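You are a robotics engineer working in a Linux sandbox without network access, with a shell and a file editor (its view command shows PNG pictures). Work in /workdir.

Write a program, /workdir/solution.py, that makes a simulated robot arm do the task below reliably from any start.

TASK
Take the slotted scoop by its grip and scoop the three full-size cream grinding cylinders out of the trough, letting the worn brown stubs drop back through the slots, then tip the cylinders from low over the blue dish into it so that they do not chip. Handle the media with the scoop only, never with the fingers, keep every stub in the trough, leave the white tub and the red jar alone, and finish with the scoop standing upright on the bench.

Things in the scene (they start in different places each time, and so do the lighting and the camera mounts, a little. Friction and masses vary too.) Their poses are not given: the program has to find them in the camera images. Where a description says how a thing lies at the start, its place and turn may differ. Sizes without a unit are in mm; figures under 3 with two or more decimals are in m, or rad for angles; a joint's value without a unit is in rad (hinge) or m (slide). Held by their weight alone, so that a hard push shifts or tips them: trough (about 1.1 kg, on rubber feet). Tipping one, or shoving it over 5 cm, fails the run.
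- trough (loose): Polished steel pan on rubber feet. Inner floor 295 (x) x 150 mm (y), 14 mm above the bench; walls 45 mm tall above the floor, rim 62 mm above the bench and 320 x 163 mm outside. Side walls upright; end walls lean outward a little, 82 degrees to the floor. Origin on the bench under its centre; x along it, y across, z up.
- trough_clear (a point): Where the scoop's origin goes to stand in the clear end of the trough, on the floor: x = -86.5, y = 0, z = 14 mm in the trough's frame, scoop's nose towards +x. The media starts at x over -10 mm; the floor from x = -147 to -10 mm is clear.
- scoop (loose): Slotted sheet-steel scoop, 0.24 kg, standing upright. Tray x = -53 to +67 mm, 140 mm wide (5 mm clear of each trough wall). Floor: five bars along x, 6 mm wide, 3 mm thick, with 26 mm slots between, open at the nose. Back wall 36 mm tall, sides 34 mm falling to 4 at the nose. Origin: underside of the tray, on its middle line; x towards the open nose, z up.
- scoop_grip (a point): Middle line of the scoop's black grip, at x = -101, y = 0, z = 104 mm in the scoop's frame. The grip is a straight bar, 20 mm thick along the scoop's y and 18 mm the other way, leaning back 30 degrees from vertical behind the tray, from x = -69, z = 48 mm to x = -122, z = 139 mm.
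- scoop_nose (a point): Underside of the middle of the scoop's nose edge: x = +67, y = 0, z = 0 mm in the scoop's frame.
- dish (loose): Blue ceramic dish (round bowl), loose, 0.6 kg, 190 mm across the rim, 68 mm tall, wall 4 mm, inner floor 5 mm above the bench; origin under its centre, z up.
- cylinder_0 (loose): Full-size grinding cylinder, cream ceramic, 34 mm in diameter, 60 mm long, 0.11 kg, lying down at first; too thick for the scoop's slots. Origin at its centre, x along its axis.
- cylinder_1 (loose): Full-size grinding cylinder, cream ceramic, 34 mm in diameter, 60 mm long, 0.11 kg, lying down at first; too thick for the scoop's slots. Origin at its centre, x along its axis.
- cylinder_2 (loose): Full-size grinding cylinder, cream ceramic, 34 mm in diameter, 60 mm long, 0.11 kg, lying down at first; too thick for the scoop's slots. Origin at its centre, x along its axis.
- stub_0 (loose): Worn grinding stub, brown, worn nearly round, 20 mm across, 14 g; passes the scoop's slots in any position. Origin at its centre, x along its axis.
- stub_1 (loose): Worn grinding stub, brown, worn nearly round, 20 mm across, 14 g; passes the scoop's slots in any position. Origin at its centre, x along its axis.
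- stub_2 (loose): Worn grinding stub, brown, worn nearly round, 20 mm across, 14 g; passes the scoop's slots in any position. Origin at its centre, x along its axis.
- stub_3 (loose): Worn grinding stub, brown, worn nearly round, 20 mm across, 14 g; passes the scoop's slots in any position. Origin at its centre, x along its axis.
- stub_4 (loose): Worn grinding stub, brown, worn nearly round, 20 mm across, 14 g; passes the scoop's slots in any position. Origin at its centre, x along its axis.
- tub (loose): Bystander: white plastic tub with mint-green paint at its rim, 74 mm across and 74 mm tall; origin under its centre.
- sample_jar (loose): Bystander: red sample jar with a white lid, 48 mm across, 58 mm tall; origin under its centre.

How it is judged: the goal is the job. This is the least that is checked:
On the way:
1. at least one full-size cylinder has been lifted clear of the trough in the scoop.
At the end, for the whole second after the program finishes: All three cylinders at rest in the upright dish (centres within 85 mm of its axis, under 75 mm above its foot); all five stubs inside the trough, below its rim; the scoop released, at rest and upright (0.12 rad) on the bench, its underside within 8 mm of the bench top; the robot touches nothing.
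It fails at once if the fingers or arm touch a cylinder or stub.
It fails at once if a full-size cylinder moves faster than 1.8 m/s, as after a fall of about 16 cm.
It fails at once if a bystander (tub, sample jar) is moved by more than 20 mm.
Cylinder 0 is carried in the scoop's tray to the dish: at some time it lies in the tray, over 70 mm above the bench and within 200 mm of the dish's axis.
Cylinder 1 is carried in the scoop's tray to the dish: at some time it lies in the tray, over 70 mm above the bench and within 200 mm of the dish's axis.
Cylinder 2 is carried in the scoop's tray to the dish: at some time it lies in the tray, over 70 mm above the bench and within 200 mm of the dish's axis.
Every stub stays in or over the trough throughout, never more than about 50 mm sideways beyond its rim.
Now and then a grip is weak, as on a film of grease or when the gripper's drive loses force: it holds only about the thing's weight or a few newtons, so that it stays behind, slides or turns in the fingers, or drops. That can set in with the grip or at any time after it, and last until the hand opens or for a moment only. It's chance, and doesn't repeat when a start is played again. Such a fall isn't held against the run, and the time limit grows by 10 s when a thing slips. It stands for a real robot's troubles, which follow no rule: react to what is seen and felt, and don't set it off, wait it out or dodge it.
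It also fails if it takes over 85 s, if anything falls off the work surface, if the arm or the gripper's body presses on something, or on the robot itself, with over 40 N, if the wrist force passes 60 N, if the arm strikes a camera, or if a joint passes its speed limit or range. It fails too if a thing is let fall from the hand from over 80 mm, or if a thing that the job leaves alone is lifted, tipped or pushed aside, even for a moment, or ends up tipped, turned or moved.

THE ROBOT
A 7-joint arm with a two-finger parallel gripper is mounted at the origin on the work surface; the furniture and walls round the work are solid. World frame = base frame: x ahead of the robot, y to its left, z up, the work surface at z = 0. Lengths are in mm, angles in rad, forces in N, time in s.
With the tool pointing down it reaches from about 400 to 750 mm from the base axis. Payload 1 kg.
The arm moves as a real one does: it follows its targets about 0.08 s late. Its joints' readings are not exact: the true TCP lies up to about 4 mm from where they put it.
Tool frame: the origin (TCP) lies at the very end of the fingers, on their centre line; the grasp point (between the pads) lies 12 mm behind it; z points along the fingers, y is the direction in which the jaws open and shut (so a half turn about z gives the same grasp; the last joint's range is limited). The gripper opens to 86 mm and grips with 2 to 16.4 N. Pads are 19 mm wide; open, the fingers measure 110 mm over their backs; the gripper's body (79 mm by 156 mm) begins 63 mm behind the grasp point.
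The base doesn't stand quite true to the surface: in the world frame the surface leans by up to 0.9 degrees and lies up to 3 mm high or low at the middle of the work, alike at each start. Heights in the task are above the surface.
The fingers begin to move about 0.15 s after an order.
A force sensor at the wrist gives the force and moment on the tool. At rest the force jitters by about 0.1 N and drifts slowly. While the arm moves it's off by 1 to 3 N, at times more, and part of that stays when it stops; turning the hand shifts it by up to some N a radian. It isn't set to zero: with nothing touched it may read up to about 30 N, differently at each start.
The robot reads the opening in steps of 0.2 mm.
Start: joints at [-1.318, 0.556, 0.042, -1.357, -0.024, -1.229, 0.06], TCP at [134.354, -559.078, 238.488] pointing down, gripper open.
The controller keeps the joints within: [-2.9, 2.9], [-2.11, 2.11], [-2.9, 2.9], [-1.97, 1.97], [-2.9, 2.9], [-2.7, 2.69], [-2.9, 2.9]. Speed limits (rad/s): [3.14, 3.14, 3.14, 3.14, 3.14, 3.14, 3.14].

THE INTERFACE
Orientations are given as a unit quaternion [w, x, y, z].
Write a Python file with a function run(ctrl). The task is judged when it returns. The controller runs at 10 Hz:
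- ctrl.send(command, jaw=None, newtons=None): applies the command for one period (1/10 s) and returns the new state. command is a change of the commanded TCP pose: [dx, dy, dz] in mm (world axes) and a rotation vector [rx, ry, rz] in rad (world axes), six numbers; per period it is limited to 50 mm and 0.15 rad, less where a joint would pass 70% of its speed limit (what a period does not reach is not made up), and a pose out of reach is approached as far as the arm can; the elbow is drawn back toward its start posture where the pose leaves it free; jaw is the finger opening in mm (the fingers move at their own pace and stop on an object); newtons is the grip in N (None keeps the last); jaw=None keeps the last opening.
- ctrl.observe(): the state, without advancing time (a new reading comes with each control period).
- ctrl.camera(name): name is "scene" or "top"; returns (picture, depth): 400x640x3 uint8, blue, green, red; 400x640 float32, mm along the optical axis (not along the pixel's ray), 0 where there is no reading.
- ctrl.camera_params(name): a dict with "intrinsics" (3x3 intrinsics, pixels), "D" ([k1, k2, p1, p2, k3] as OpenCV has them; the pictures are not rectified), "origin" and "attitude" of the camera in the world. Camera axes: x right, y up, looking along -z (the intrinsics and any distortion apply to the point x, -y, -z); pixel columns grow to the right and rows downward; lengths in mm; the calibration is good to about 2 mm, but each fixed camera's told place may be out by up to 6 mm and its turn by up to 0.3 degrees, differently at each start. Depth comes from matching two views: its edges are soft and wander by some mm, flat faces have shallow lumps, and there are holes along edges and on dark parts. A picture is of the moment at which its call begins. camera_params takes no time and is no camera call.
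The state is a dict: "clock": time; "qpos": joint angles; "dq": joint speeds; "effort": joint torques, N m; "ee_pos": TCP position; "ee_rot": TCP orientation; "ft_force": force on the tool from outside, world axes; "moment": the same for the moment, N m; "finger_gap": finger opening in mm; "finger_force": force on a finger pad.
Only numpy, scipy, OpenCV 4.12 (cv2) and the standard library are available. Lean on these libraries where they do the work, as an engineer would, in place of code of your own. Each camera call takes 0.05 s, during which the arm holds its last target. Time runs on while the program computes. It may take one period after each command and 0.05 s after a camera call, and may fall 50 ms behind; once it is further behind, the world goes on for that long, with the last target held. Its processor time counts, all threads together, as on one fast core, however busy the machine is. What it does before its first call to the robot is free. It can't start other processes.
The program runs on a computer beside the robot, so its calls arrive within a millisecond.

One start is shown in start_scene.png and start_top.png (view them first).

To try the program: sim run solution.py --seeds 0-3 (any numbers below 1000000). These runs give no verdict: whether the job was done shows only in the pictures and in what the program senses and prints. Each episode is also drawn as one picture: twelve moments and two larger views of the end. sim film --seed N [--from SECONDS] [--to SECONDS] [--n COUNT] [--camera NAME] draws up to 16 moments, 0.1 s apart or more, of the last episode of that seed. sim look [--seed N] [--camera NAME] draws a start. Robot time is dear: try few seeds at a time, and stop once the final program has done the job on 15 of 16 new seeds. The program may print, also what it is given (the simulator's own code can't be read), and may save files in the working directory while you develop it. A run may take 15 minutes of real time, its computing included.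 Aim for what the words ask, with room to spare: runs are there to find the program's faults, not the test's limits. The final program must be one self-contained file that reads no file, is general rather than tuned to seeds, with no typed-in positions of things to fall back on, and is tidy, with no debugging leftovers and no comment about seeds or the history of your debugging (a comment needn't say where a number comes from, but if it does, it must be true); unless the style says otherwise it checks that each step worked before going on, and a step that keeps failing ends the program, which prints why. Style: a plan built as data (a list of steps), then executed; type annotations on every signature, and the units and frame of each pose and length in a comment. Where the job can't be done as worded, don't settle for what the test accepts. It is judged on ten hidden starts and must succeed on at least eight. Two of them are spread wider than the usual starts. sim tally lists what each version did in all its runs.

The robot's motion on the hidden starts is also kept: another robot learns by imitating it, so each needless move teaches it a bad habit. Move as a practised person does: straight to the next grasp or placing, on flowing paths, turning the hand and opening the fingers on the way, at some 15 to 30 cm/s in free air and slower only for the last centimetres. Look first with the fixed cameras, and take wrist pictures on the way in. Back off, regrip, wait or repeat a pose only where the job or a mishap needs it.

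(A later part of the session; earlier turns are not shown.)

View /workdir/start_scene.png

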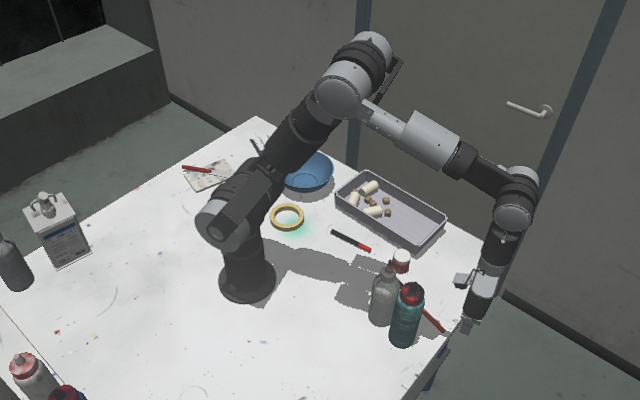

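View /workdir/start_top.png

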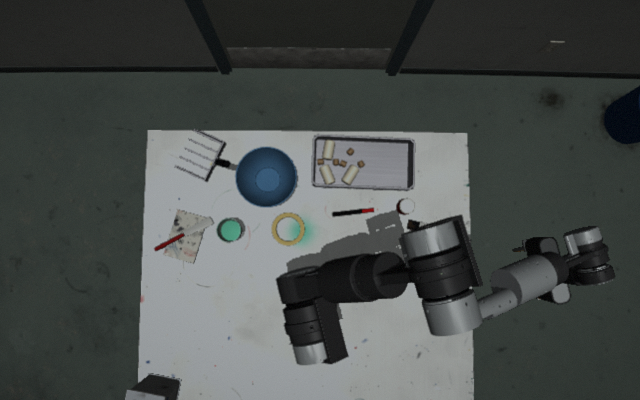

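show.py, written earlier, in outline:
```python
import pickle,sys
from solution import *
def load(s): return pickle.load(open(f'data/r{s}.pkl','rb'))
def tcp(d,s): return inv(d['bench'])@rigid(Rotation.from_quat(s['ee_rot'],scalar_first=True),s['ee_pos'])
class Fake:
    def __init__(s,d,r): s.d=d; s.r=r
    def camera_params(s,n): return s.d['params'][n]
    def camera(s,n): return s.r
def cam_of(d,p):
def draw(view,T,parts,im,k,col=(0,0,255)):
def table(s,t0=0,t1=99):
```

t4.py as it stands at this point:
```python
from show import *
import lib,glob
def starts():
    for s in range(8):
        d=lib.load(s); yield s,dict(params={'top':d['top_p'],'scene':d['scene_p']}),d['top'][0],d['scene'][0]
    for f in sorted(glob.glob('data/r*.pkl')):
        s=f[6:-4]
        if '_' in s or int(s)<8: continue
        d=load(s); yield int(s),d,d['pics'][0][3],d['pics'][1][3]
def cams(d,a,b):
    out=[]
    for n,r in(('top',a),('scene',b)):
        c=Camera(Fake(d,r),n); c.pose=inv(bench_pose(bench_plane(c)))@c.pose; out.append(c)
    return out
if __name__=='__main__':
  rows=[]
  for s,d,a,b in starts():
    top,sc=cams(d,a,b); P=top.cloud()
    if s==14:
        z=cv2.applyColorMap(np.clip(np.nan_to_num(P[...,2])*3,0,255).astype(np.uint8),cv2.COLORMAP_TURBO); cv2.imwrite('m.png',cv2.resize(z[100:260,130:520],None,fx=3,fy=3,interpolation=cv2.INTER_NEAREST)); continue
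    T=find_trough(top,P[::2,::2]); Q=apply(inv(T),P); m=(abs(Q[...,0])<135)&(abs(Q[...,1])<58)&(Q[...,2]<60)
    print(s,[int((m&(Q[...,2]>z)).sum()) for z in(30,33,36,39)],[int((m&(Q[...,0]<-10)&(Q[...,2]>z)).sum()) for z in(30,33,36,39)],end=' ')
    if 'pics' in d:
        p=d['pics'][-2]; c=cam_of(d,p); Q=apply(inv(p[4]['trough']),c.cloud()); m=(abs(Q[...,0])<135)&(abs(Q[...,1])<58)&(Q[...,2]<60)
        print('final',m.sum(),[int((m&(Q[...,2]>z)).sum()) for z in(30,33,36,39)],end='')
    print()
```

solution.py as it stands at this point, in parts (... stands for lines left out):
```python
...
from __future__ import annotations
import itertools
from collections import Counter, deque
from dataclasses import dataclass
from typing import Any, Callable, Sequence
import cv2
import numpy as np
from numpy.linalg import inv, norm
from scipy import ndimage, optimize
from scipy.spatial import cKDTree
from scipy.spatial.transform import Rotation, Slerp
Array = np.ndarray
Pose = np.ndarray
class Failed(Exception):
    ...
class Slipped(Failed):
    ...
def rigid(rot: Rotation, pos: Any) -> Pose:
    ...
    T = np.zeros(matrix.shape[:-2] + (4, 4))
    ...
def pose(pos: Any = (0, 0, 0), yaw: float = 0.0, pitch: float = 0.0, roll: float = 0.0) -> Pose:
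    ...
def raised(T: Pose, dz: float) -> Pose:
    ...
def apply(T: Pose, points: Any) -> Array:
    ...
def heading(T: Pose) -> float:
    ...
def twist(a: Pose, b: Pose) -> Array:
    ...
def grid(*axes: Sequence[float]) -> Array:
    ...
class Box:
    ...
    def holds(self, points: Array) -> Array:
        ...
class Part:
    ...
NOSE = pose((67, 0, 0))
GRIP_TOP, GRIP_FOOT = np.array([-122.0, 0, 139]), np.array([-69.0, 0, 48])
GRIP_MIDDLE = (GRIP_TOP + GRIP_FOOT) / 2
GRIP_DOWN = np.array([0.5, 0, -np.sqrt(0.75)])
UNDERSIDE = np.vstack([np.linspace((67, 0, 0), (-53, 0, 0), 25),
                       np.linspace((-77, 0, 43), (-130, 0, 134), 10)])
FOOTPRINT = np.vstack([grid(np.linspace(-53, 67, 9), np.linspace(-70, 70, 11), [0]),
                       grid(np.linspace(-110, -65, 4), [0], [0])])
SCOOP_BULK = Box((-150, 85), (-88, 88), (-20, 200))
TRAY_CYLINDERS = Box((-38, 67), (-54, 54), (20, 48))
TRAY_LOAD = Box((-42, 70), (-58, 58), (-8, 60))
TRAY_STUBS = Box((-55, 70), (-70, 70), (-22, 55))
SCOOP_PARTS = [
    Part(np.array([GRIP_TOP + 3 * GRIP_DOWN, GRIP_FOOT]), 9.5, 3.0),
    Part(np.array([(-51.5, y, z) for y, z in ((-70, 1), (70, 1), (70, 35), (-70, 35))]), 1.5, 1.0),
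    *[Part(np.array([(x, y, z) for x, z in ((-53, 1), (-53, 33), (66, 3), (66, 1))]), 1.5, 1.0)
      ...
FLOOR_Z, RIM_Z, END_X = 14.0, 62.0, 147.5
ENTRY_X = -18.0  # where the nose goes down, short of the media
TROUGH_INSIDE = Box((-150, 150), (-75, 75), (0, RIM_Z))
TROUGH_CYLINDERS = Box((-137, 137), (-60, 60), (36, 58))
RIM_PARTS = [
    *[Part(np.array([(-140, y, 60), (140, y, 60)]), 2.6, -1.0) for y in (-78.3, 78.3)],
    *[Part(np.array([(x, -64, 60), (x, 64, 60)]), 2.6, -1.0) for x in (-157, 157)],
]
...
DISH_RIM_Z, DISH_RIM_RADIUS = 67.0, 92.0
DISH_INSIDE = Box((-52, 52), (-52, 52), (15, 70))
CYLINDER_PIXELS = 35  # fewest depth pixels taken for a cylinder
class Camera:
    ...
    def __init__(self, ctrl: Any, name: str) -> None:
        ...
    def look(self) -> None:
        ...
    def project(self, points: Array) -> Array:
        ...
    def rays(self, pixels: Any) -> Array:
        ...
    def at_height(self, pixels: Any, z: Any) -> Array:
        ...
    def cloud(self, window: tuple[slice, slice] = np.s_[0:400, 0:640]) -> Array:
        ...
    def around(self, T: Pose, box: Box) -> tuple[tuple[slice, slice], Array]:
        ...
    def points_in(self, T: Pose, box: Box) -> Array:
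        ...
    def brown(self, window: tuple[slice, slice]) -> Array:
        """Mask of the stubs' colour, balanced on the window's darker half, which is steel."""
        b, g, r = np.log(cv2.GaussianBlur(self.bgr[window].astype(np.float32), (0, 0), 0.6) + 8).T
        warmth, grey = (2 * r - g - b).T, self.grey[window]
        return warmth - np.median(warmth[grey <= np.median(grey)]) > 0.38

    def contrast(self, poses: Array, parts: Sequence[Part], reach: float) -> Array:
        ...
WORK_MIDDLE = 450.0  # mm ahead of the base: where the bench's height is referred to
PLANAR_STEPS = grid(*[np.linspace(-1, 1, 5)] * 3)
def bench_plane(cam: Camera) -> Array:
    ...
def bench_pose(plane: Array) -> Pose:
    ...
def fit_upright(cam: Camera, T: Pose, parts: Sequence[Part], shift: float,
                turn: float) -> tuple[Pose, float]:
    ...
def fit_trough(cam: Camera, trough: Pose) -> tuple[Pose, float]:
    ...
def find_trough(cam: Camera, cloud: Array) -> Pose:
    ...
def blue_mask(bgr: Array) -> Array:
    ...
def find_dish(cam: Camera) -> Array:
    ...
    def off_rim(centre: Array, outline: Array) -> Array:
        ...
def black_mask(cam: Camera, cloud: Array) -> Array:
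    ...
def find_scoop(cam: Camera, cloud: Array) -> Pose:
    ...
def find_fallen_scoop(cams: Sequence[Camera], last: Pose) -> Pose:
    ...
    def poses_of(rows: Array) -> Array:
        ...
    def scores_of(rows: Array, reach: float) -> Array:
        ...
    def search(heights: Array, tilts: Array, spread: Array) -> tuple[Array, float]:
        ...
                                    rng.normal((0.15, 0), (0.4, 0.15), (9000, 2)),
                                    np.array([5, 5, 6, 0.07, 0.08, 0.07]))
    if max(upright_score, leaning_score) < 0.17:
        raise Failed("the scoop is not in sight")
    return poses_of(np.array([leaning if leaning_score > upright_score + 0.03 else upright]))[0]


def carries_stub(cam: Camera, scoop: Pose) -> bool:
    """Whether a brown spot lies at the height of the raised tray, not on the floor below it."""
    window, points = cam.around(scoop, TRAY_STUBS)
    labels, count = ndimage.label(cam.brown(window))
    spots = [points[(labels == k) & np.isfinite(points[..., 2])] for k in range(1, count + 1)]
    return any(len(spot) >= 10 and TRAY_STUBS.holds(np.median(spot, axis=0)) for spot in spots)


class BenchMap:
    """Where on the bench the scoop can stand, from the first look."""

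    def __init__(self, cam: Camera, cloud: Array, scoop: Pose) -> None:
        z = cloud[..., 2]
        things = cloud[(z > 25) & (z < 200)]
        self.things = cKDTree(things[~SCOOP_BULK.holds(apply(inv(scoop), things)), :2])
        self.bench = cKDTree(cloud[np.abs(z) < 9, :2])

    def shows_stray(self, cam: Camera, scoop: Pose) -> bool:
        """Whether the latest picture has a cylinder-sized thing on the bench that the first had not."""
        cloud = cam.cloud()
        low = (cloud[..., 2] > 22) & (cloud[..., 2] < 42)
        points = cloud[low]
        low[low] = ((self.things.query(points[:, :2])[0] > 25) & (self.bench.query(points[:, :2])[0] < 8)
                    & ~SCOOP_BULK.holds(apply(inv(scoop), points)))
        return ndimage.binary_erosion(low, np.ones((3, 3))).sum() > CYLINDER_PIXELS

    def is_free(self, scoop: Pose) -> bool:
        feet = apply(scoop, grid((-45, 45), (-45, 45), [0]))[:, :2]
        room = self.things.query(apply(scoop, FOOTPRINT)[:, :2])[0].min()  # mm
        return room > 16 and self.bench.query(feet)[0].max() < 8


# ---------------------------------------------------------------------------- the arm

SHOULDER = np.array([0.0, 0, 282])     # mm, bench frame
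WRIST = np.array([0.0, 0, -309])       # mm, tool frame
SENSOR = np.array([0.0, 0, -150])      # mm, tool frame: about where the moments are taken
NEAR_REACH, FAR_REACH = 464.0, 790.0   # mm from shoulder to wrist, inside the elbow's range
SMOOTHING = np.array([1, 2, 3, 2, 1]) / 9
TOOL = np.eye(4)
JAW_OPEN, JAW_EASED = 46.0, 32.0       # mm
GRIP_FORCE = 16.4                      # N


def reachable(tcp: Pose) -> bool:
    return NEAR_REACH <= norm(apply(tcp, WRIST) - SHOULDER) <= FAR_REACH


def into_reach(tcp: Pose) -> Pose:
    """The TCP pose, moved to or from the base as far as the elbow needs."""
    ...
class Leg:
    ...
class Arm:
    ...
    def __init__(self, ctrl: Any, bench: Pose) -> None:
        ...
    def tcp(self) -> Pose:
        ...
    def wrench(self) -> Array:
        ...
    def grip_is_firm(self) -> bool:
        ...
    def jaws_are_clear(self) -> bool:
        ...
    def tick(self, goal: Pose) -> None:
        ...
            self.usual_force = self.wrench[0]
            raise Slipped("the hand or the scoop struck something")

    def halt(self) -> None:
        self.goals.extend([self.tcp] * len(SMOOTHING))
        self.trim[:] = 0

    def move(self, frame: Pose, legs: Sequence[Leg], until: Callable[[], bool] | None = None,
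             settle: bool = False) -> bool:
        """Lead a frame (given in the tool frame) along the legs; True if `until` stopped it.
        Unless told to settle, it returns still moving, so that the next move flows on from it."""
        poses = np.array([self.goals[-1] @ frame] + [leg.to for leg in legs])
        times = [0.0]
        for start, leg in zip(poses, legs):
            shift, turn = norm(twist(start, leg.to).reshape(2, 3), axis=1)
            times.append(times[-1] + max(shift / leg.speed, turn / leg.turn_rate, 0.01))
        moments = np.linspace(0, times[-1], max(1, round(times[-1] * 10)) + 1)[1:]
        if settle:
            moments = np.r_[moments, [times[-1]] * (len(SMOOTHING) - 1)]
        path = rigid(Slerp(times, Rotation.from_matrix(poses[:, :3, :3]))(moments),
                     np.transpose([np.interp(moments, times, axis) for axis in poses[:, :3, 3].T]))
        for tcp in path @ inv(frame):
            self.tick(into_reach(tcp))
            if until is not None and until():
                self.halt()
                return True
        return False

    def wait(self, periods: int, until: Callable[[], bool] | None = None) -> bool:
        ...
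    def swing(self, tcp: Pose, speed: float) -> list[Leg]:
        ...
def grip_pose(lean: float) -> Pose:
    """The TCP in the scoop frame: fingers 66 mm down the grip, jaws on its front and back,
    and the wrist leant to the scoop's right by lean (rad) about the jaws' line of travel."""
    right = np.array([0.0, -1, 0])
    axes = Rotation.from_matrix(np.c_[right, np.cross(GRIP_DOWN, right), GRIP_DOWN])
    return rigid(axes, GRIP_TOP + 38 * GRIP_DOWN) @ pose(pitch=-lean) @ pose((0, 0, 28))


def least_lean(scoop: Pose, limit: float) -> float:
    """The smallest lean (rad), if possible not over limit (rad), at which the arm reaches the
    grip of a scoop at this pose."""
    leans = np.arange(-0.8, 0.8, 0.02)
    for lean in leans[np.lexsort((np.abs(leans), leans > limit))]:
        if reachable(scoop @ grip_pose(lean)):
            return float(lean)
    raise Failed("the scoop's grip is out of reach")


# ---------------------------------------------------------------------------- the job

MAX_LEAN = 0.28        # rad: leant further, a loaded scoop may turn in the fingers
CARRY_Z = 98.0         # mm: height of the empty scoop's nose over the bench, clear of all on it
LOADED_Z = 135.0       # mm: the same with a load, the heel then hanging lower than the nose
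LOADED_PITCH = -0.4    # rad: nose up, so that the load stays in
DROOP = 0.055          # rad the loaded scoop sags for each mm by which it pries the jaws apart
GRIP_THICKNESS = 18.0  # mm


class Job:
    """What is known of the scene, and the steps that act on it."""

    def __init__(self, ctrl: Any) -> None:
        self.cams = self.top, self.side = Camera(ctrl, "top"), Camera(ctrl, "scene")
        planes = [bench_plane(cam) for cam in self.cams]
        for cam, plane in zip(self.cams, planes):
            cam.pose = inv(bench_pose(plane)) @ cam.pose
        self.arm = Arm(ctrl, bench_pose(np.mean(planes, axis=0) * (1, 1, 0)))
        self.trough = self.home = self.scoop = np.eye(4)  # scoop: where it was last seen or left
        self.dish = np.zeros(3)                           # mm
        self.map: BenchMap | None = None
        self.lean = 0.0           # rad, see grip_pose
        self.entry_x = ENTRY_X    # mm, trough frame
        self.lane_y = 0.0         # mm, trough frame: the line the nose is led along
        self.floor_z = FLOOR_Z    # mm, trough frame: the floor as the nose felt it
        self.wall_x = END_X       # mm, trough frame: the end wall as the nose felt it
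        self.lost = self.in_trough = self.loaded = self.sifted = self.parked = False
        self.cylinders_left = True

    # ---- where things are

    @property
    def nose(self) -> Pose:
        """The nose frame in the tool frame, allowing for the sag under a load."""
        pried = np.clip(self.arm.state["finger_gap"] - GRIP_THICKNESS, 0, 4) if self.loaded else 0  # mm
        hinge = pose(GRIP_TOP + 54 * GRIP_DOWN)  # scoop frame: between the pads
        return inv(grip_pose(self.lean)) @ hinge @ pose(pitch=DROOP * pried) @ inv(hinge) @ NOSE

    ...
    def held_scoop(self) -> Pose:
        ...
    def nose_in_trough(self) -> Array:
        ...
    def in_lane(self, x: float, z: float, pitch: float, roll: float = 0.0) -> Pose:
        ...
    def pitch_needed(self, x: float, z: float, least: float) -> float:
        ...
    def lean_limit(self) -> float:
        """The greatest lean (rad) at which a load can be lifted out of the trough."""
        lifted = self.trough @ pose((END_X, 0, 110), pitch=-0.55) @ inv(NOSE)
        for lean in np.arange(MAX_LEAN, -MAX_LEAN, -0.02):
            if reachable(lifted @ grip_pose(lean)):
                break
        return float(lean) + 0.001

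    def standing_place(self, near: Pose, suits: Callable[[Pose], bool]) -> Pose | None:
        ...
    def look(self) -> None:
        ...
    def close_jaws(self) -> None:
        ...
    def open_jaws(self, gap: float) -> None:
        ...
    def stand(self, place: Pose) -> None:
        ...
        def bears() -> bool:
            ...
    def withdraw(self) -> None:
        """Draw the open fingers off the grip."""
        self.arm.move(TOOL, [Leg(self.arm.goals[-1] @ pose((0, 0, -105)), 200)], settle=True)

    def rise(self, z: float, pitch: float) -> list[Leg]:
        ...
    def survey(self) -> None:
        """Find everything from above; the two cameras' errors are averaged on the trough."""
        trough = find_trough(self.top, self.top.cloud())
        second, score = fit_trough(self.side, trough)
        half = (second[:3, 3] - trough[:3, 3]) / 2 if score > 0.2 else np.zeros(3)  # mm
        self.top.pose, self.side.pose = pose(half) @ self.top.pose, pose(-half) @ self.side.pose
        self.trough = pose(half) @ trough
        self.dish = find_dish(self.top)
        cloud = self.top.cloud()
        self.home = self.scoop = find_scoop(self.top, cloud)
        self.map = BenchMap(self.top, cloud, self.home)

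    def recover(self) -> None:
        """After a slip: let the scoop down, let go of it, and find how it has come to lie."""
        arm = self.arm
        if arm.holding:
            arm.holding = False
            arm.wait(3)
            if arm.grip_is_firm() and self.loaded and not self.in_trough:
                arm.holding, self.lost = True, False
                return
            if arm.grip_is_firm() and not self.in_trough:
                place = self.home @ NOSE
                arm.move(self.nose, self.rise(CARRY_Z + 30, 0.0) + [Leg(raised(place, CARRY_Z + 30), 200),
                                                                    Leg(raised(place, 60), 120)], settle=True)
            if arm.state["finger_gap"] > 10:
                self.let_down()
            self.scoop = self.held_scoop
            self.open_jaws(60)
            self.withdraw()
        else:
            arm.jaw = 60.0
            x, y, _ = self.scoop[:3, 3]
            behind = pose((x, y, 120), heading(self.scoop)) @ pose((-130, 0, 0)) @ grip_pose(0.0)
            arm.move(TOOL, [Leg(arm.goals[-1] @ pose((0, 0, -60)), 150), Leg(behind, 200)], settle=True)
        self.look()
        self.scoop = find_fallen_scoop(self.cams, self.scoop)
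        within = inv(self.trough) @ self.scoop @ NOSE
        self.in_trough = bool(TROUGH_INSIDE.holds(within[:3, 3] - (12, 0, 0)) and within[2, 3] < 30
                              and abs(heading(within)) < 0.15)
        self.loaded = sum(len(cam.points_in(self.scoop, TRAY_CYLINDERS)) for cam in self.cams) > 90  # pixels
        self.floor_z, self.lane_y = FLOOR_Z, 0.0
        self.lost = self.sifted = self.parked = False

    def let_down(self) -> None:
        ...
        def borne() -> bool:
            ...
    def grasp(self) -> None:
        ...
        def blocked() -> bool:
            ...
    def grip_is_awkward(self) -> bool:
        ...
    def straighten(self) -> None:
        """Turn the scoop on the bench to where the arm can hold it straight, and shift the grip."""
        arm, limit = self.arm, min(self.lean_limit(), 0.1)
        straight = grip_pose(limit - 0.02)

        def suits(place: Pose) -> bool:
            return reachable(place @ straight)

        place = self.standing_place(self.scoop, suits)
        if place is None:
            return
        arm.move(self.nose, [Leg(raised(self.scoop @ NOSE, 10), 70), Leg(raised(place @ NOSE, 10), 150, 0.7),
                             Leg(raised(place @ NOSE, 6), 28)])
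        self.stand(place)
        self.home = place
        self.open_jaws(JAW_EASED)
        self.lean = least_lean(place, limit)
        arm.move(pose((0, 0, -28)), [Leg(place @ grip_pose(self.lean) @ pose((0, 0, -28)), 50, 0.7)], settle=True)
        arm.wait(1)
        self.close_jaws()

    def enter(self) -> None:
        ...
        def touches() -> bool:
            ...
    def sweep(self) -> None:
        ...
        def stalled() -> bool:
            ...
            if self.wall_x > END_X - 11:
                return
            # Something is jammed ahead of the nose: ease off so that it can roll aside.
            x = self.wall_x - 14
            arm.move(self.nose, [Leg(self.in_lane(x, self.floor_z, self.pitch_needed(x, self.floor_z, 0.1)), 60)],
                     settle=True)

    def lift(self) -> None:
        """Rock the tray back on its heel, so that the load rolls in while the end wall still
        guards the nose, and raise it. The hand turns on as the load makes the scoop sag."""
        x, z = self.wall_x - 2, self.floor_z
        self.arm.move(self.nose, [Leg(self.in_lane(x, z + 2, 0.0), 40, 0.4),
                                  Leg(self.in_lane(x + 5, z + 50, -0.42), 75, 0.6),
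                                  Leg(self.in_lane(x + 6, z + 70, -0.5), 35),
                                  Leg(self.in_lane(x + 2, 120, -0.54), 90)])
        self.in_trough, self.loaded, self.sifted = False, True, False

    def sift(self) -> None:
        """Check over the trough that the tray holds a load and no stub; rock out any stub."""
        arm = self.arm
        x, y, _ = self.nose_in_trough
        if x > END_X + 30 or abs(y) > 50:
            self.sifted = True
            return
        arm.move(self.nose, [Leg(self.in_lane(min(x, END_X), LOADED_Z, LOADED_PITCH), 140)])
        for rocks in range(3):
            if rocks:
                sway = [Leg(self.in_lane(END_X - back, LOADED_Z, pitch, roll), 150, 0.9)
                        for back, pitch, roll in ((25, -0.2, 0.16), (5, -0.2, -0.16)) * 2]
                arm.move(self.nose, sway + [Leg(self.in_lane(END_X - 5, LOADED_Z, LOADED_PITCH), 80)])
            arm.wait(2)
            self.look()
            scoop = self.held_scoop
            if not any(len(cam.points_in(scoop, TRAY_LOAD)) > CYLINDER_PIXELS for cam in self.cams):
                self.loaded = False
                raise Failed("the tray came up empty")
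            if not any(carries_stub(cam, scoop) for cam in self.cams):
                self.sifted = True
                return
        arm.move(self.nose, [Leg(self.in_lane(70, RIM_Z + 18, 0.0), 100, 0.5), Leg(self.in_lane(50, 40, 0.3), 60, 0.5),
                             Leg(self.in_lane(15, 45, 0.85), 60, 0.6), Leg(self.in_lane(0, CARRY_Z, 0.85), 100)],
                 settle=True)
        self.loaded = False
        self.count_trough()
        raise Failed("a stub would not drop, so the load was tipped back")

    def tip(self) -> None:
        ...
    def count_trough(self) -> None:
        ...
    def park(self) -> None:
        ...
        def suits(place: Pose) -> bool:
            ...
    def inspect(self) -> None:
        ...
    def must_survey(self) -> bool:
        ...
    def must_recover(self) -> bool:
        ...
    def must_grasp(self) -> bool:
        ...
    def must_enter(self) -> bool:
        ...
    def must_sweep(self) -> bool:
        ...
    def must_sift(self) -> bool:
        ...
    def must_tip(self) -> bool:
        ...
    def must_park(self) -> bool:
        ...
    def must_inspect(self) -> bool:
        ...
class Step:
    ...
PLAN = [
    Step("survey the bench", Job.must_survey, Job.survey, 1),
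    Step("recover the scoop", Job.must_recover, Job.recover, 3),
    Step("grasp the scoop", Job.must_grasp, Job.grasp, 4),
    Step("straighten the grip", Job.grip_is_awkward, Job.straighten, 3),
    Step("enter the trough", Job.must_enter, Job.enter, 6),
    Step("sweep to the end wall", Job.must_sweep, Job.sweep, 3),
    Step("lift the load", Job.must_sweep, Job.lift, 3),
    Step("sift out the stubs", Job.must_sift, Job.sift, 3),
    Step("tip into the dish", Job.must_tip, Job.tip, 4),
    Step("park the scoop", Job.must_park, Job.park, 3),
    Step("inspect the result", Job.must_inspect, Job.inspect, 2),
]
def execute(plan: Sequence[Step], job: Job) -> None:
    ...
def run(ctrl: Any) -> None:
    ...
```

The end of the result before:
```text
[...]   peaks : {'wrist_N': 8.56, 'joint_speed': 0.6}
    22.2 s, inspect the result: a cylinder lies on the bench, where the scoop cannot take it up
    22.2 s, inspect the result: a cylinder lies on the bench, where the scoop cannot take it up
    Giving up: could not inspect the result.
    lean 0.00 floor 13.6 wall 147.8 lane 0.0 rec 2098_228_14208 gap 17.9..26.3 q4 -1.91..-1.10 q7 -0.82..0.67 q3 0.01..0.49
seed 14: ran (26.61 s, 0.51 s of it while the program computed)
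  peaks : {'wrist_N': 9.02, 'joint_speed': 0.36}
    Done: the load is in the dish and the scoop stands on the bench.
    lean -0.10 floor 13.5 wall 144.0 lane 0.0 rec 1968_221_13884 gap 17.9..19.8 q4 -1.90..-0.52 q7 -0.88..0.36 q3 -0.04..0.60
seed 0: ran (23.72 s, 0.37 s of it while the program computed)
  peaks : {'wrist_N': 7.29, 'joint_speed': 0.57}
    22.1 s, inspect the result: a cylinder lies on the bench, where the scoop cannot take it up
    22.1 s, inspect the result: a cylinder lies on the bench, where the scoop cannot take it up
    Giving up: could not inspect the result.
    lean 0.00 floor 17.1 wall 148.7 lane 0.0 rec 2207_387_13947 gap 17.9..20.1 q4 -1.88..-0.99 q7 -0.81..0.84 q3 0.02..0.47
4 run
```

```bash
cd /workdir; python3 - <<'E'
s=open('solution.py').read()
def rep(a,b):
    global s
    assert s.count(a)==1,a
    s=s.replace(a,b)
rep("self.bench = cKDTree(cloud[np.abs(z) < 9, :2])","self.bench = cKDTree(cloud[(np.abs(z) < 12) & (norm(cloud - dish, axis=2) > DISH_RIM_RADIUS), :2])")
rep("def __init__(self, cam: Camera, cloud: Array, scoop: Pose) -> None:","def __init__(self, cloud: Array, scoop: Pose, dish: Array) -> None:")
rep("BenchMap(self.top, cloud, self.home)","BenchMap(cloud, self.home, self.dish)")
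rep("self.bench.query(feet)[0].max() < 8","self.bench.query(feet)[0].max() < 12")
rep("(self.bench.query(points[:, :2])[0] < 8)","(self.bench.query(points[:, :2])[0] < 4)")
open('solution.py','w').write(s)
E
sed -i "s/'13','13_0'/'13','13_0','13_1','0'/" t10.py; python3 -W ignore t10.py; python3 -c "
from show import *
table(13,14,16.8); table(10,19,22)
sheet([13,10,14,0],cols=5,only=['sift','tip','final'],overlay=False)"
```

View /workdir/m.png

```text
3 False True 0.28 0.16
4 False True 0.28 0.18
5 False True 0.28 0.52
8 False True 0.16 0.02
9 False True 0.28 0.0
10 False True 0.28 0.0
11 False True 0.28 0.42
12 False True 0.28 0.22
13 False True 0.28 0.34
13_0 False True 0.28 0.34
13_1 True True 0.28 0.34
0 False True 0.28 0.0
14 False True -0.1 -0.1
15 False True 0.28 0.12
[ 127.91 -330.8   131.88] 195.95264906504542
[ 118.51 -385.47  146.76] 215.43177296505684
14.07 sweep        [135.7   0.1  17.9] [-0.    0.06 -0.  ] F [7.8 1.2 1.1] M [-0.01  1.15 -0.24] 17.9 16.4
14.18 sweep        [139.6   0.1  17.8] [ 0.    0.05 -0.  ] F [7.6 0.7 0.4] M [-0.02  1.13 -0.23] 17.9 16.4
14.28 sweep        [142.4   0.1  17.8] [ 0.    0.05 -0.  ] F [6.9 0.9 0.4] M [-0.01  1.14 -0.21] 17.9 16.4
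14.38 sweep        [145.3   0.   17.7] [ 0.    0.05 -0.  ] F [ 7.2 -0.1  0.7] M [-0.02  1.14 -0.2 ] 17.9 16.4
14.47 sweep        [146.8  -0.2  17.6] [ 0.    0.06 -0.  ] F [4.9 0.4 2.2] M [ 0.05  1.28 -0.13] 17.9 16.4
14.57 sweep        [147.   -0.4  17.4] [-0.    0.06 -0.  ] F [2.3 0.1 4.3] M [ 0.09  1.44 -0.07] 17.9 16.4
14.68 lift         [147.1  -0.5  17.5] [-0.    0.06 -0.  ] F [1.9 0.3 4.5] M [ 0.17  1.6  -0.02] 17.9 16.4
14.78 lift         [147.5  -0.2  18.4] [-0.    0.06 -0.  ] F [ 5.9  0.4 -0. ] M [-0.04  1.5  -0.2 ] 17.9 16.5
14.88 lift         [149.    0.   21.2] [ 0.    0.04 -0.  ] F [ 7.4  1.4 -0.4] M [-0.04  1.48 -0.26] 18.1 16.7
14.97 lift         [149.    0.3  22.3] [ 0. -0.  0.] F [ 8.2 -0.7 -1.7] M [-0.12  1.47 -0.26] 18.2 16.8
15.07 lift         [149.9   1.   26.5] [-0.   -0.06  0.  ] F [8.8 1.5 2.2] M [-0.01  1.08 -0.26] 18.4 17.1
15.18 lift         [148.6   0.8  32.9] [-0.   -0.11  0.  ] F [7.9 2.  3.7] M [ 0.04  0.95 -0.23] 18.4 16.9
15.28 lift         [147.1   0.4  39.6] [-0.   -0.17  0.  ] F [6.7 0.5 5.3] M [ 0.04  0.87 -0.21] 18.4 16.8
15.38 lift         [148.    0.   46.8] [-0.   -0.23  0.  ] F [7.9 1.  6.6] M [ 0.04  0.6  -0.24] 18.4 16.5
15.47 lift         [149.2  -0.1  53.6] [-0.   -0.29  0.  ] F [8.1 0.2 4.6] M [ 0.04  0.53 -0.25] 18.4 16.3
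15.57 lift         [149.7   0.   59.2] [-0.   -0.34  0.  ] F [6.1 1.6 4.8] M [-0.05  0.57 -0.3 ] 18.2 16.3
15.68 lift         [150.1   0.4  64.4] [-0.   -0.39  0.  ] F [6.4 0.9 6.3] M [ 0.01  0.53 -0.27] 18.2 16.5
15.78 lift         [149.2   0.7  67.4] [-0.   -0.42  0.  ] F [7.2 0.2 1.8] M [ 0.    0.95 -0.22] 18.2 16.4
15.88 lift         [149.9   0.6  70.2] [ 0.   -0.44 -0.  ] F [ 8.4  1.4 -1.5] M [ 0.02  1.46 -0.14] 18.2 16.6
15.97 lift         [150.5   0.3  73.3] [ 0.   -0.46 -0.  ] F [ 9.3  1.6 -4.1] M [-0.04  1.97 -0.09] 18.4 17.1
16.07 lift         [150.7  -0.5  78.6] [ 0.   -0.47 -0.  ] F [ 9.5  1.2 -4.2] M [-0.06  2.01 -0.18] 18.9 17.4
16.18 lift         [150.9  -1.8  84.4] [ 0.   -0.49 -0.  ] F [ 9.  -0.2 -4.5] M [-0.15  1.89 -0.4 ] 18.7 17.2
16.27 lift         [150.1  -0.3  90. ] [ 0.  -0.5 -0. ] F [ 8.8  1.4 -5.7] M [-0.07  2.06 -0.17] 18.9 17.4
16.38 lift         [149.   -0.3  97.3] [-0.   -0.51 -0.  ] F [ 9.7  0.5 -4.3] M [-0.1   2.04 -0.28] 18.9 17.4
16.48 sift         [148.4  -0.5 105. ] [-0.   -0.52 -0.  ] F [ 9.4  0.9 -4.4] M [-0.12  1.96 -0.32] 18.9 17.3
16.57 sift         [148.7   1.  111.3] [-0.   -0.53  0.01] F [ 9.7  1.5 -6.3] M [-0.06  2.18 -0.2 ] 19.1 17.5
16.68 sift         [145.8  -1.4 122.9] [-0.   -0.51 -0.  ] F [ 9.5  0.4 -3.7] M [-0.09  2.17 -0.21] 19.3 17.6
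16.77 sift         [145.1  -3.2 136.9] [ 0.   -0.49 -0.01] F [ 8.4 -0.8 -2.6] M [-0.17  1.82 -0.45] 19.1 17.1
19.05 park         [514.4  87.2  87. ] [ 0.29  0.78 -0.01] F [11.7 -1.9  3.2] M [ 0.19 -0.23 -0.06] 17.9 16.4
19.15 park         [508.7  83.7  94. ] [ 0.3   0.74 -0.01] F [10.6  0.   2.4] M [ 0.35 -0.09 -0.08] 17.9 16.4
19.25 park         [500.1  78.2  97.3] [ 0.32  0.66 -0.  ] F [ 8.2 -2.2  3.9] M [ 0.31  0.09 -0.07] 17.9 16.4
19.35 park         [487.8  73.6  97. ] [0.34 0.58 0.01] F [ 9.9 -0.6  3.3] M [ 0.21  0.31 -0.05] 17.9 16.4
19.45 park         [476.1  67.3  98. ] [0.35 0.48 0.01] F [ 8.4 -3.2  5.7] M [ 0.18  0.39 -0.01] 17.9 16.4
19.55 park         [461.1  61.2  96.8] [0.36 0.39 0.01] F [ 7.2 -2.5  3.7] M [0.08 0.71 0.  ] 17.9 16.4
19.65 park         [452.2  57.4  94.4] [0.38 0.29 0.01] F [ 8.4 -1.3  5. ] M [0.03 0.67 0.03] 17.9 16.4
19.75 park         [442.3  50.   92. ] [0.39 0.19 0.  ] F [ 9.2 -2.8  1.7] M [-0.2   0.83 -0.02] 17.9 16.4
19.85 park         [432.6  44.6  87.2] [0.4  0.11 0.  ] F [ 8.3 -4.2  5.2] M [-0.28  0.94 -0.02] 17.9 16.4
19.95 park         [426.2  40.7  79.2] [0.41 0.06 0.  ] F [ 5.2 -3.   2. ] M [-0.36  0.99 -0.06] 17.9 16.4
20.05 park         [424.6  41.3  69.1] [0.41 0.02 0.  ] F [ 7.2 -2.1  1.3] M [-0.3   0.91 -0.05] 17.9 16.4
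20.15 park         [427.1  38.3  57.3] [ 0.42  0.01 -0.01] F [ 9.5 -2.   1.1] M [-0.3   0.85 -0.04] 17.9 16.4
20.25 park         [431.4  39.4  44. ] [ 0.42  0.   -0.01] F [ 9.5 -1.7  2.8] M [-0.21  0.82  0.01] 17.9 16.4
20.35 park         [433.6  43.2  30. ] [ 0.43 -0.   -0.  ] F [ 8.5 -3.1  0.1] M [-0.25  0.88 -0.  ] 17.9 16.4
20.45 park         [433.2  43.8  19.3] [ 0.42 -0.   -0.  ] F [ 6.8 -1.8  2.2] M [-0.27  0.92  0.01] 17.9 16.4
20.55 park/stand   [433.5  44.4  12.9] [ 0.42 -0.   -0.  ] F [ 7.9 -1.6  2.8] M [-0.27  0.89 -0.01] 17.9 16.4
20.65 park/stand   [433.7  44.6   9.4] [ 0.42 -0.   -0.  ] F [ 8.  -2.   1.6] M [-0.26  0.87 -0.01] 17.9 16.4
20.75 park/stand   [433.6  44.6   6.9] [ 0.42 -0.   -0.  ] F [ 8.3 -2.4  1.5] M [-0.26  0.86 -0.  ] 17.9 16.4
20.85 park/stand   [433.9  44.8   4.2] [ 0.42 -0.   -0.  ] F [ 8.1 -2.2  2. ] M [-0.25  0.87  0.01] 17.9 16.4
20.95 park/stand   [434.1  45.2   1.3] [ 0.42 -0.   -0.  ] F [ 8.6 -2.2  2.1] M [-0.25  0.85  0.01] 17.9 16.4
21.05 park/stand   [434.3  45.5  -0.8] [ 0.42 -0.01  0.  ] F [ 9.1 -2.9  7.4] M [ 0.08  0.38 -0.09] 17.9 16.4
21.15 rk/open_jaws [434.3  45.4  -0.8] [ 0.42 -0.01  0.  ] F [ 7.6 -2.3 11.6] M [ 0.38  0.12 -0.02] 17.9 16.4
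21.25 rk/open_jaws [434.1  45.5  -1.8] [ 0.42 -0.01 -0.  ] F [ 7.6 -1.3  5.1] M [-0.06  0.53  0.04] 21.8 0.0
21.35 rk/open_jaws [435.3  46.   -1.2] [ 0.42 -0.01 -0.  ] F [ 8.9 -1.6  5.5] M [-0.06  0.45 -0.  ] 37.7 0.0
21.45 ark/withdraw [434.7  46.5  -1.8] [ 0.42 -0.01  0.  ] F [ 9.3 -1.8  4.5] M [-0.06  0.49  0.03] 44.9 0.0
21.55 ark/withdraw [433.1  48.9   0. ] [ 0.42 -0.01  0.01] F [ 8.9 -2.6  4.3] M [-0.11  0.51 -0.01] 45.9 0.0
21.65 ark/withdraw [429.1  49.2   8.2] [ 0.42 -0.01  0.01] F [ 9.5 -0.   3.3] M [-0.08  0.49  0.  ] 45.9 0.0
21.75 ark/withdraw [421.1  41.6  23.3] [ 0.42 -0.01  0.01] F [10.1 -2.2  3. ] M [-0.1   0.48 -0.02] 45.9 0.0
21.85 ark/withdraw [412.   37.2  40.3] [ 0.42 -0.01  0.  ] F [ 9.1 -2.2  4.5] M [-0.09  0.48  0.01] 45.9 0.0
21.95 ark/withdraw [401.8  31.9  57.9] [ 0.42 -0.01  0.  ] F [ 6.9 -2.8  5.6] M [-0.09  0.5   0.01] 45.9 0.0
```

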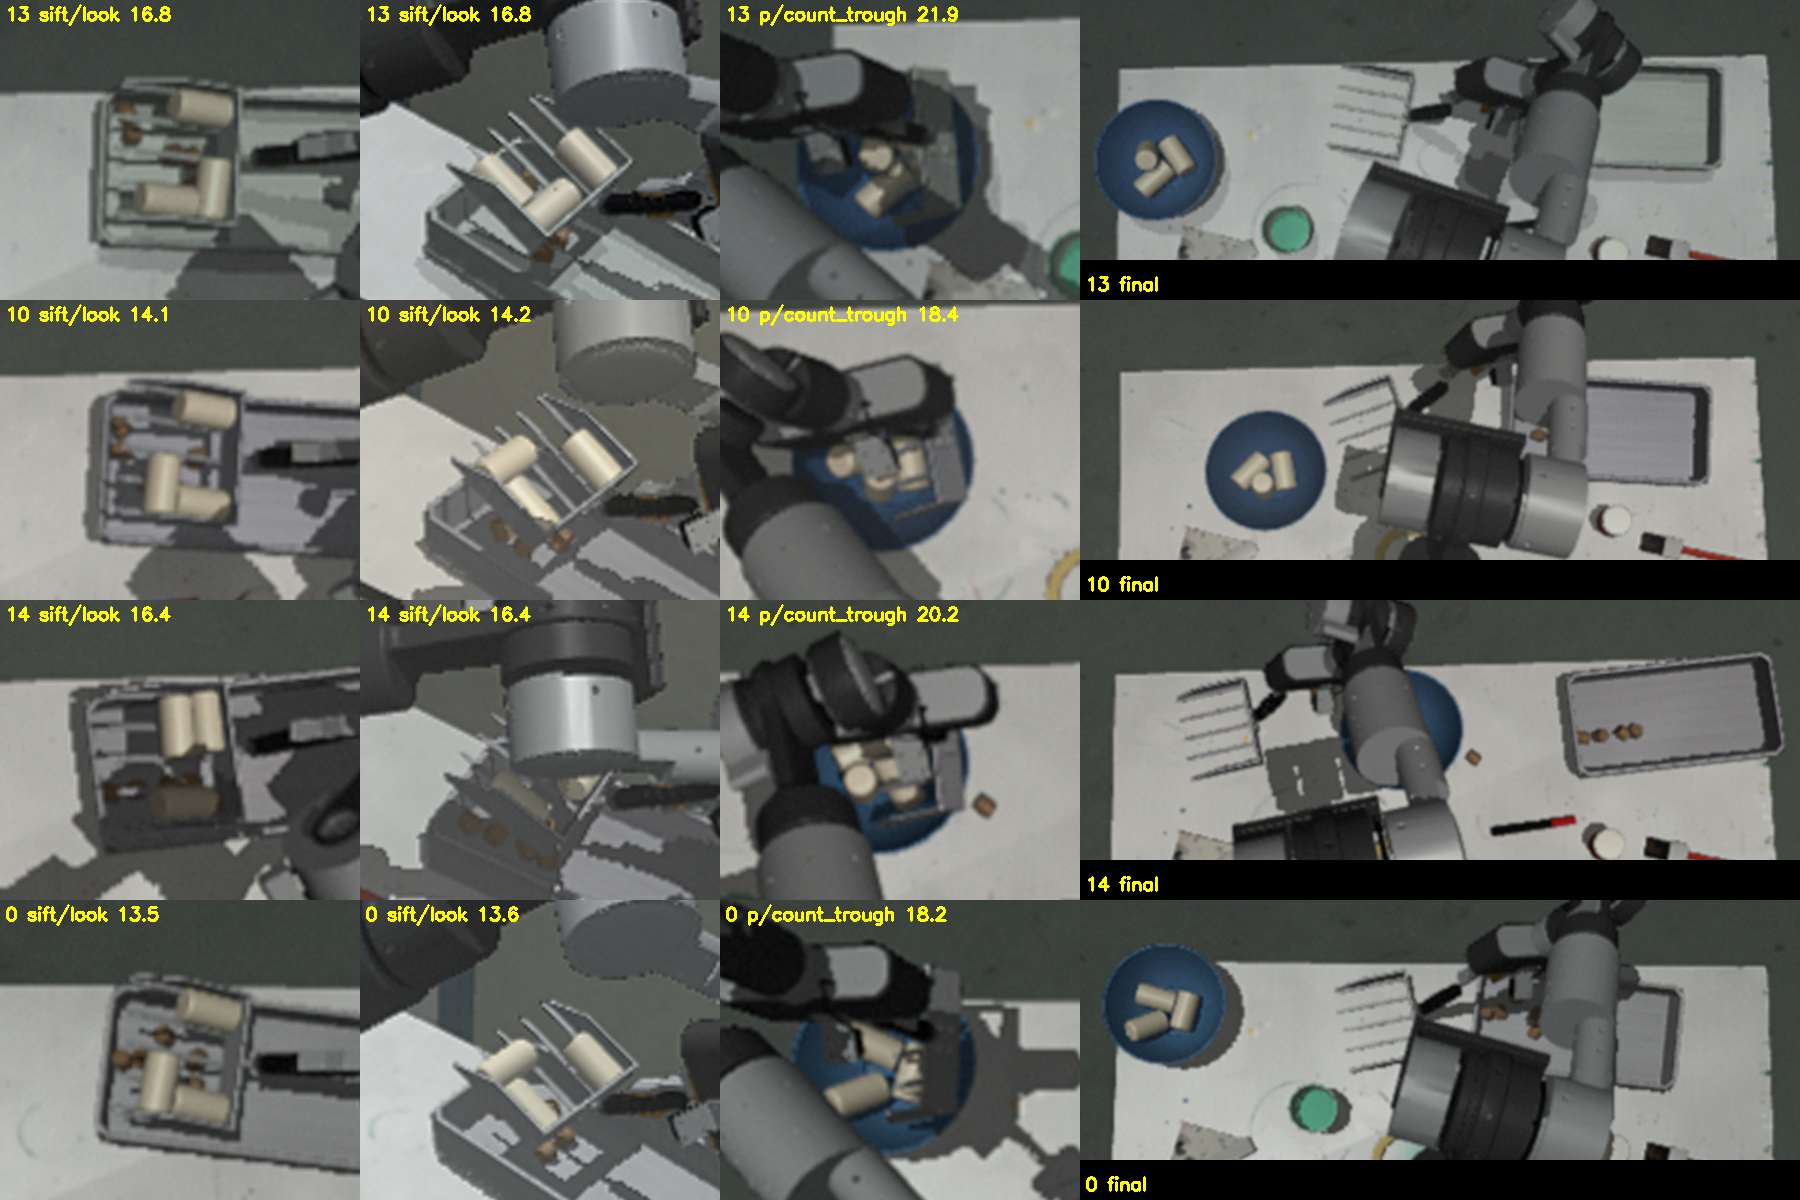

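```bash
cd /workdir; cp data/r14.pkl data/stub14.pkl; cat > t11.py <<'E'
from show import *
d=load(14); t=[]
for p in d['pics']:
    if 'sift' in p[0]:
        c=cam_of(d,p); S=tcp(d,p[2])@inv(p[4]['grip']); PV=pose(GRIP_TOP+54*GRIP_DOWN); S=S@PV@pose(pitch=.055*(p[2]['finger_gap']-18))@inv(PV)
        w,P=c.around(S,TRAY_STUBS); m=c.brown(w); lab,n=ndimage.label(m)
        print([( int((lab==k).sum()),np.nanmedian(P[lab==k],0).round().tolist()) for k in range(1,n+1)])
        im=cv2.convertScaleAbs(c.bgr[w],alpha=2.5); b=im.copy(); b[m]=(0,0,255); z=cv2.applyColorMap(np.clip(np.nan_to_num(P[...,2],nan=-100)*1.7+170,0,255).astype(np.uint8),cv2.COLORMAP_TURBO)
        t.append(cv2.resize(np.hstack([im,b,z]),(1500,500),interpolation=cv2.INTER_NEAREST))
cv2.imwrite('m.png',np.vstack(t))
E
python3 -W ignore t11.py
```

View /workdir/m.png

```text
[(38, [-36.0, 17.0, -49.0]), (4, [-2.0, 12.0, -73.0]), (22, [28.0, 19.0, -83.0]), (1, [-37.0, 43.0, 7.0]), (4, [-37.0, 51.0, 9.0])]
[(2, [-34.0, 38.0, 4.0])]
```

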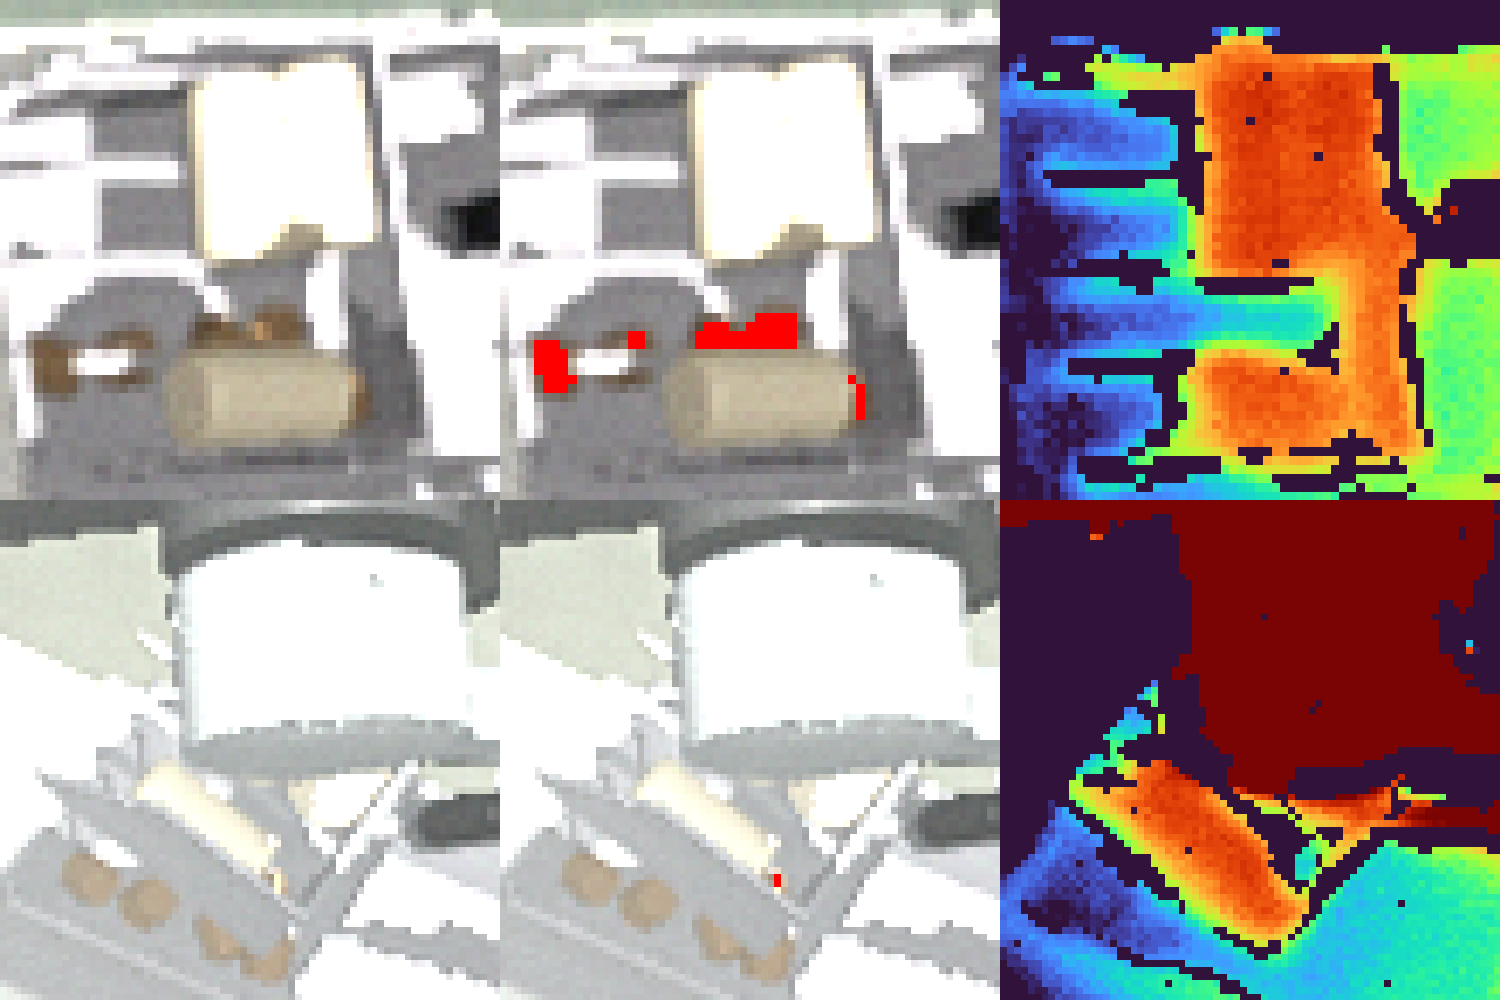

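```bash
cd /workdir; python3 - <<'E'
import re
s=open('solution.py').read()
def rep(a,b):
    global s
    assert s.count(a)==1,a
    s=s.replace(a,b)
i=s.index('def carries_stub'); k=s.index('class BenchMap')
s=s[:i]+'''def carries_stub(cams: Sequence[Camera], scoop: Pose) -> bool:
    """Whether brown shows at the height of the raised tray, not on the floor below it:
    as a clear spot in one camera, or as a glimpse at the same place in both."""
    glimpses = []  # mm, scoop frame
    for cam in cams:
        window, points = cam.around(scoop, TRAY_STUBS)
        labels, count = ndimage.label(cam.brown(window) & np.isfinite(points[..., 2]), np.ones((3, 3)))
        spots = [points[labels == label] for label in range(1, count + 1)]
        spots = [spot for spot in spots if TRAY_STUBS.holds(np.median(spot, axis=0))]
        if any(len(spot) >= 12 for spot in spots):
            return True
        glimpses.append([np.median(spot, axis=0) for spot in spots])
    return any(norm(a - b) < 18 for a, b in itertools.product(*glimpses))


'''+s[k:]
rep("if not any(carries_stub(cam, scoop) for cam in self.cams):","if not carries_stub(self.cams, scoop):")
rep("(0, 0), 0.6) + 8).T","(0, 0), 0.6) + 3).T")
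rep("]) > 0.38","]) > 0.37")
# live frames
rep("def move(self, frame: Pose, legs: Sequence[Leg], until","def move(self, frame: Callable[[], Pose], legs: Sequence[Leg], until")
rep("self.goals[-1] @ frame]","self.goals[-1] @ frame()]")
rep("""        for tcp in path @ inv(frame):
            self.tick(into_reach(tcp))""","""        for T in path:
            self.tick(into_reach(T @ inv(frame())))""")
rep("TOOL = np.eye(4)\n","")
s=s.replace("move(TOOL,","move(tool,")
rep('''def reachable(tcp''','''def tool() -> Pose:
    """The TCP in the tool frame."""
    return np.eye(4)


def crossing() -> Pose:
    """Where the fingers' line crosses the grip's, in the tool frame."""
    return pose((0, 0, -28))


def reachable(tcp''')
rep("pose(pitch=-lean) @ pose((0, 0, 28))","pose(pitch=-lean) @ inv(crossing())")
rep("arm.move(pose((0, 0, -28)), [Leg(place @ grip_pose(self.lean) @ pose((0, 0, -28)), 50, 0.7)]","arm.move(crossing, [Leg(place @ grip_pose(self.lean) @ crossing(), 50, 0.7)]")
rep("    @property\n    def nose(self)","    def nose(self)")
s=re.sub(r"(@ |inv\()self\.nose(?![_(])",r"\1self.nose()",s)
rep('''np.clip(self.arm.state["finger_gap"] - GRIP_THICKNESS, 0, 4) if self.loaded else 0''','''np.clip(self.arm.state["finger_gap"] - SNUG_GAP, 0, 3.5) if self.loaded else 0''')
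rep("GRIP_THICKNESS = 18.0  # mm","SNUG_GAP = 18.3        # mm: jaw gap up to which the grip lies flat on the pads")
rep("DROOP = 0.055 ","DROOP = 0.06  ")
rep("LOADED_Z = 135.0","LOADED_Z = 124.0"); rep("LOADED_PITCH = -0.4 ","LOADED_PITCH = -0.3 ")
rep("pose((END_X, 0, 110), pitch=-0.55)","pose((END_X, 0, 110), pitch=-0.47)")
i=s.index('    def lift(self)'); k=s.index('    def sift(self)')
s=s[:i]+'''    def lift(self) -> None:
        """Rock the tray back on its heel so that the load rolls in, level it clear of the floor
        so that pinched stubs drop, and raise it. Till then the end wall guards the nose."""
        x, z = self.wall_x - 2, self.floor_z
        self.loaded, self.sifted = True, False
        self.arm.move(self.nose, [Leg(self.in_lane(x, z + 2, 0.0), 40, 0.4),
                                  Leg(self.in_lane(x + 5, z + 51, -0.42), 80, 0.6),
                                  Leg(self.in_lane(x + 5, z + 55, -0.42), 20),
                                  Leg(self.in_lane(x + 3, z + 33, 0.0), 60, 0.65),
                                  Leg(self.in_lane(x + 3, z + 30, 0.02), 10),
                                  Leg(self.in_lane(x + 5, z + 64, LOADED_PITCH), 80, 0.65),
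                                  Leg(self.in_lane(x, LOADED_Z, LOADED_PITCH), 120)])
        self.in_trough = False

'''+s[k:]
rep('''            if rocks:
                sway = [Leg(self.in_lane(END_X - back, LOADED_Z, pitch, roll), 150, 0.9)
                        for back, pitch, roll in ((25, -0.2, 0.16), (5, -0.2, -0.16)) * 2]
                arm.move(self.nose, sway + [Leg(self.in_lane(END_X - 5, LOADED_Z, LOADED_PITCH), 80)])
''','''            if rocks:
                sway = [Leg(self.in_lane(END_X - 50, CARRY_Z, 0.0, roll), 100, 0.7) for roll in (0.14, -0.14, 0.14)]
                arm.move(self.nose, sway + [Leg(self.in_lane(END_X - 10, LOADED_Z, LOADED_PITCH), 100, 0.6)])
''')
rep("        arm.move(self.nose, [Leg(self.in_lane(min(x, END_X), LOADED_Z, LOADED_PITCH), 140)])\n","        arm.move(self.nose, self.rise(LOADED_Z, LOADED_PITCH))\n")
rep('''        poses = np.array([self.goals''','''        if not legs:
            return False
        poses = np.array([self.goals''')
open('solution.py','w').write(s)
E
cat > t11.py <<'E'
from show import *
import glob
for f in sorted(glob.glob('data/r*.pkl')):
    d=load(f[6:-4]); ps=[p for p in d['pics'] if 'sift' in p[0] or 'lift' in p[0]][:2]
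    if not ps: continue
    cs=[cam_of(d,p) for p in ps]; p=ps[0]
    S=tcp(d,p[2])@inv(p[4]['grip']); PV=pose(GRIP_TOP+54*GRIP_DOWN); S=S@PV@pose(pitch=.055*(p[2]['finger_gap']-18))@inv(PV)
    o=[]
    for c in cs:
        w,P=c.around(S,TRAY_STUBS); lab,n=ndimage.label(c.brown(w)&np.isfinite(P[...,2]),np.ones((3,3)))
        o.append([(int((lab==k).sum()),np.median(P[lab==k],0).round().tolist()) for k in range(1,n+1) if TRAY_STUBS.holds(np.median(P[lab==k],0))])
    print(f,carries_stub(cs,S),o)
E
python3 -W ignore t11.py; grep -n "self.nose\b" solution.py | grep -v "move(self.nose\|self.nose()"
```

```text
data/r0.pkl False [[], []]
data/r10.pkl False [[], []]
data/r10_0.pkl False [[], []]
data/r11.pkl False [[], []]
data/r11_0.pkl False [[(2, [-36.0, 29.0, -9.0])], []]
data/r12.pkl False [[], []]
data/r13.pkl False [[], []]
data/r13_0.pkl False [[], []]
data/r13_1.pkl False [[], []]
data/r14.pkl True [[(12, [-36.0, 50.0, 9.0])], [(2, [-30.0, 39.0, 10.0])]]
data/r14_1.pkl False [[], []]
data/r15.pkl False [[], []]
data/r3.pkl False [[], []]
data/r4.pkl False [[], [(1, [40.0, 61.0, -17.0])]]
data/r5.pkl False [[], []]
data/r5_0.pkl False [[], []]
data/r8.pkl False [[], []]
data/r9.pkl False [[], []]
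```

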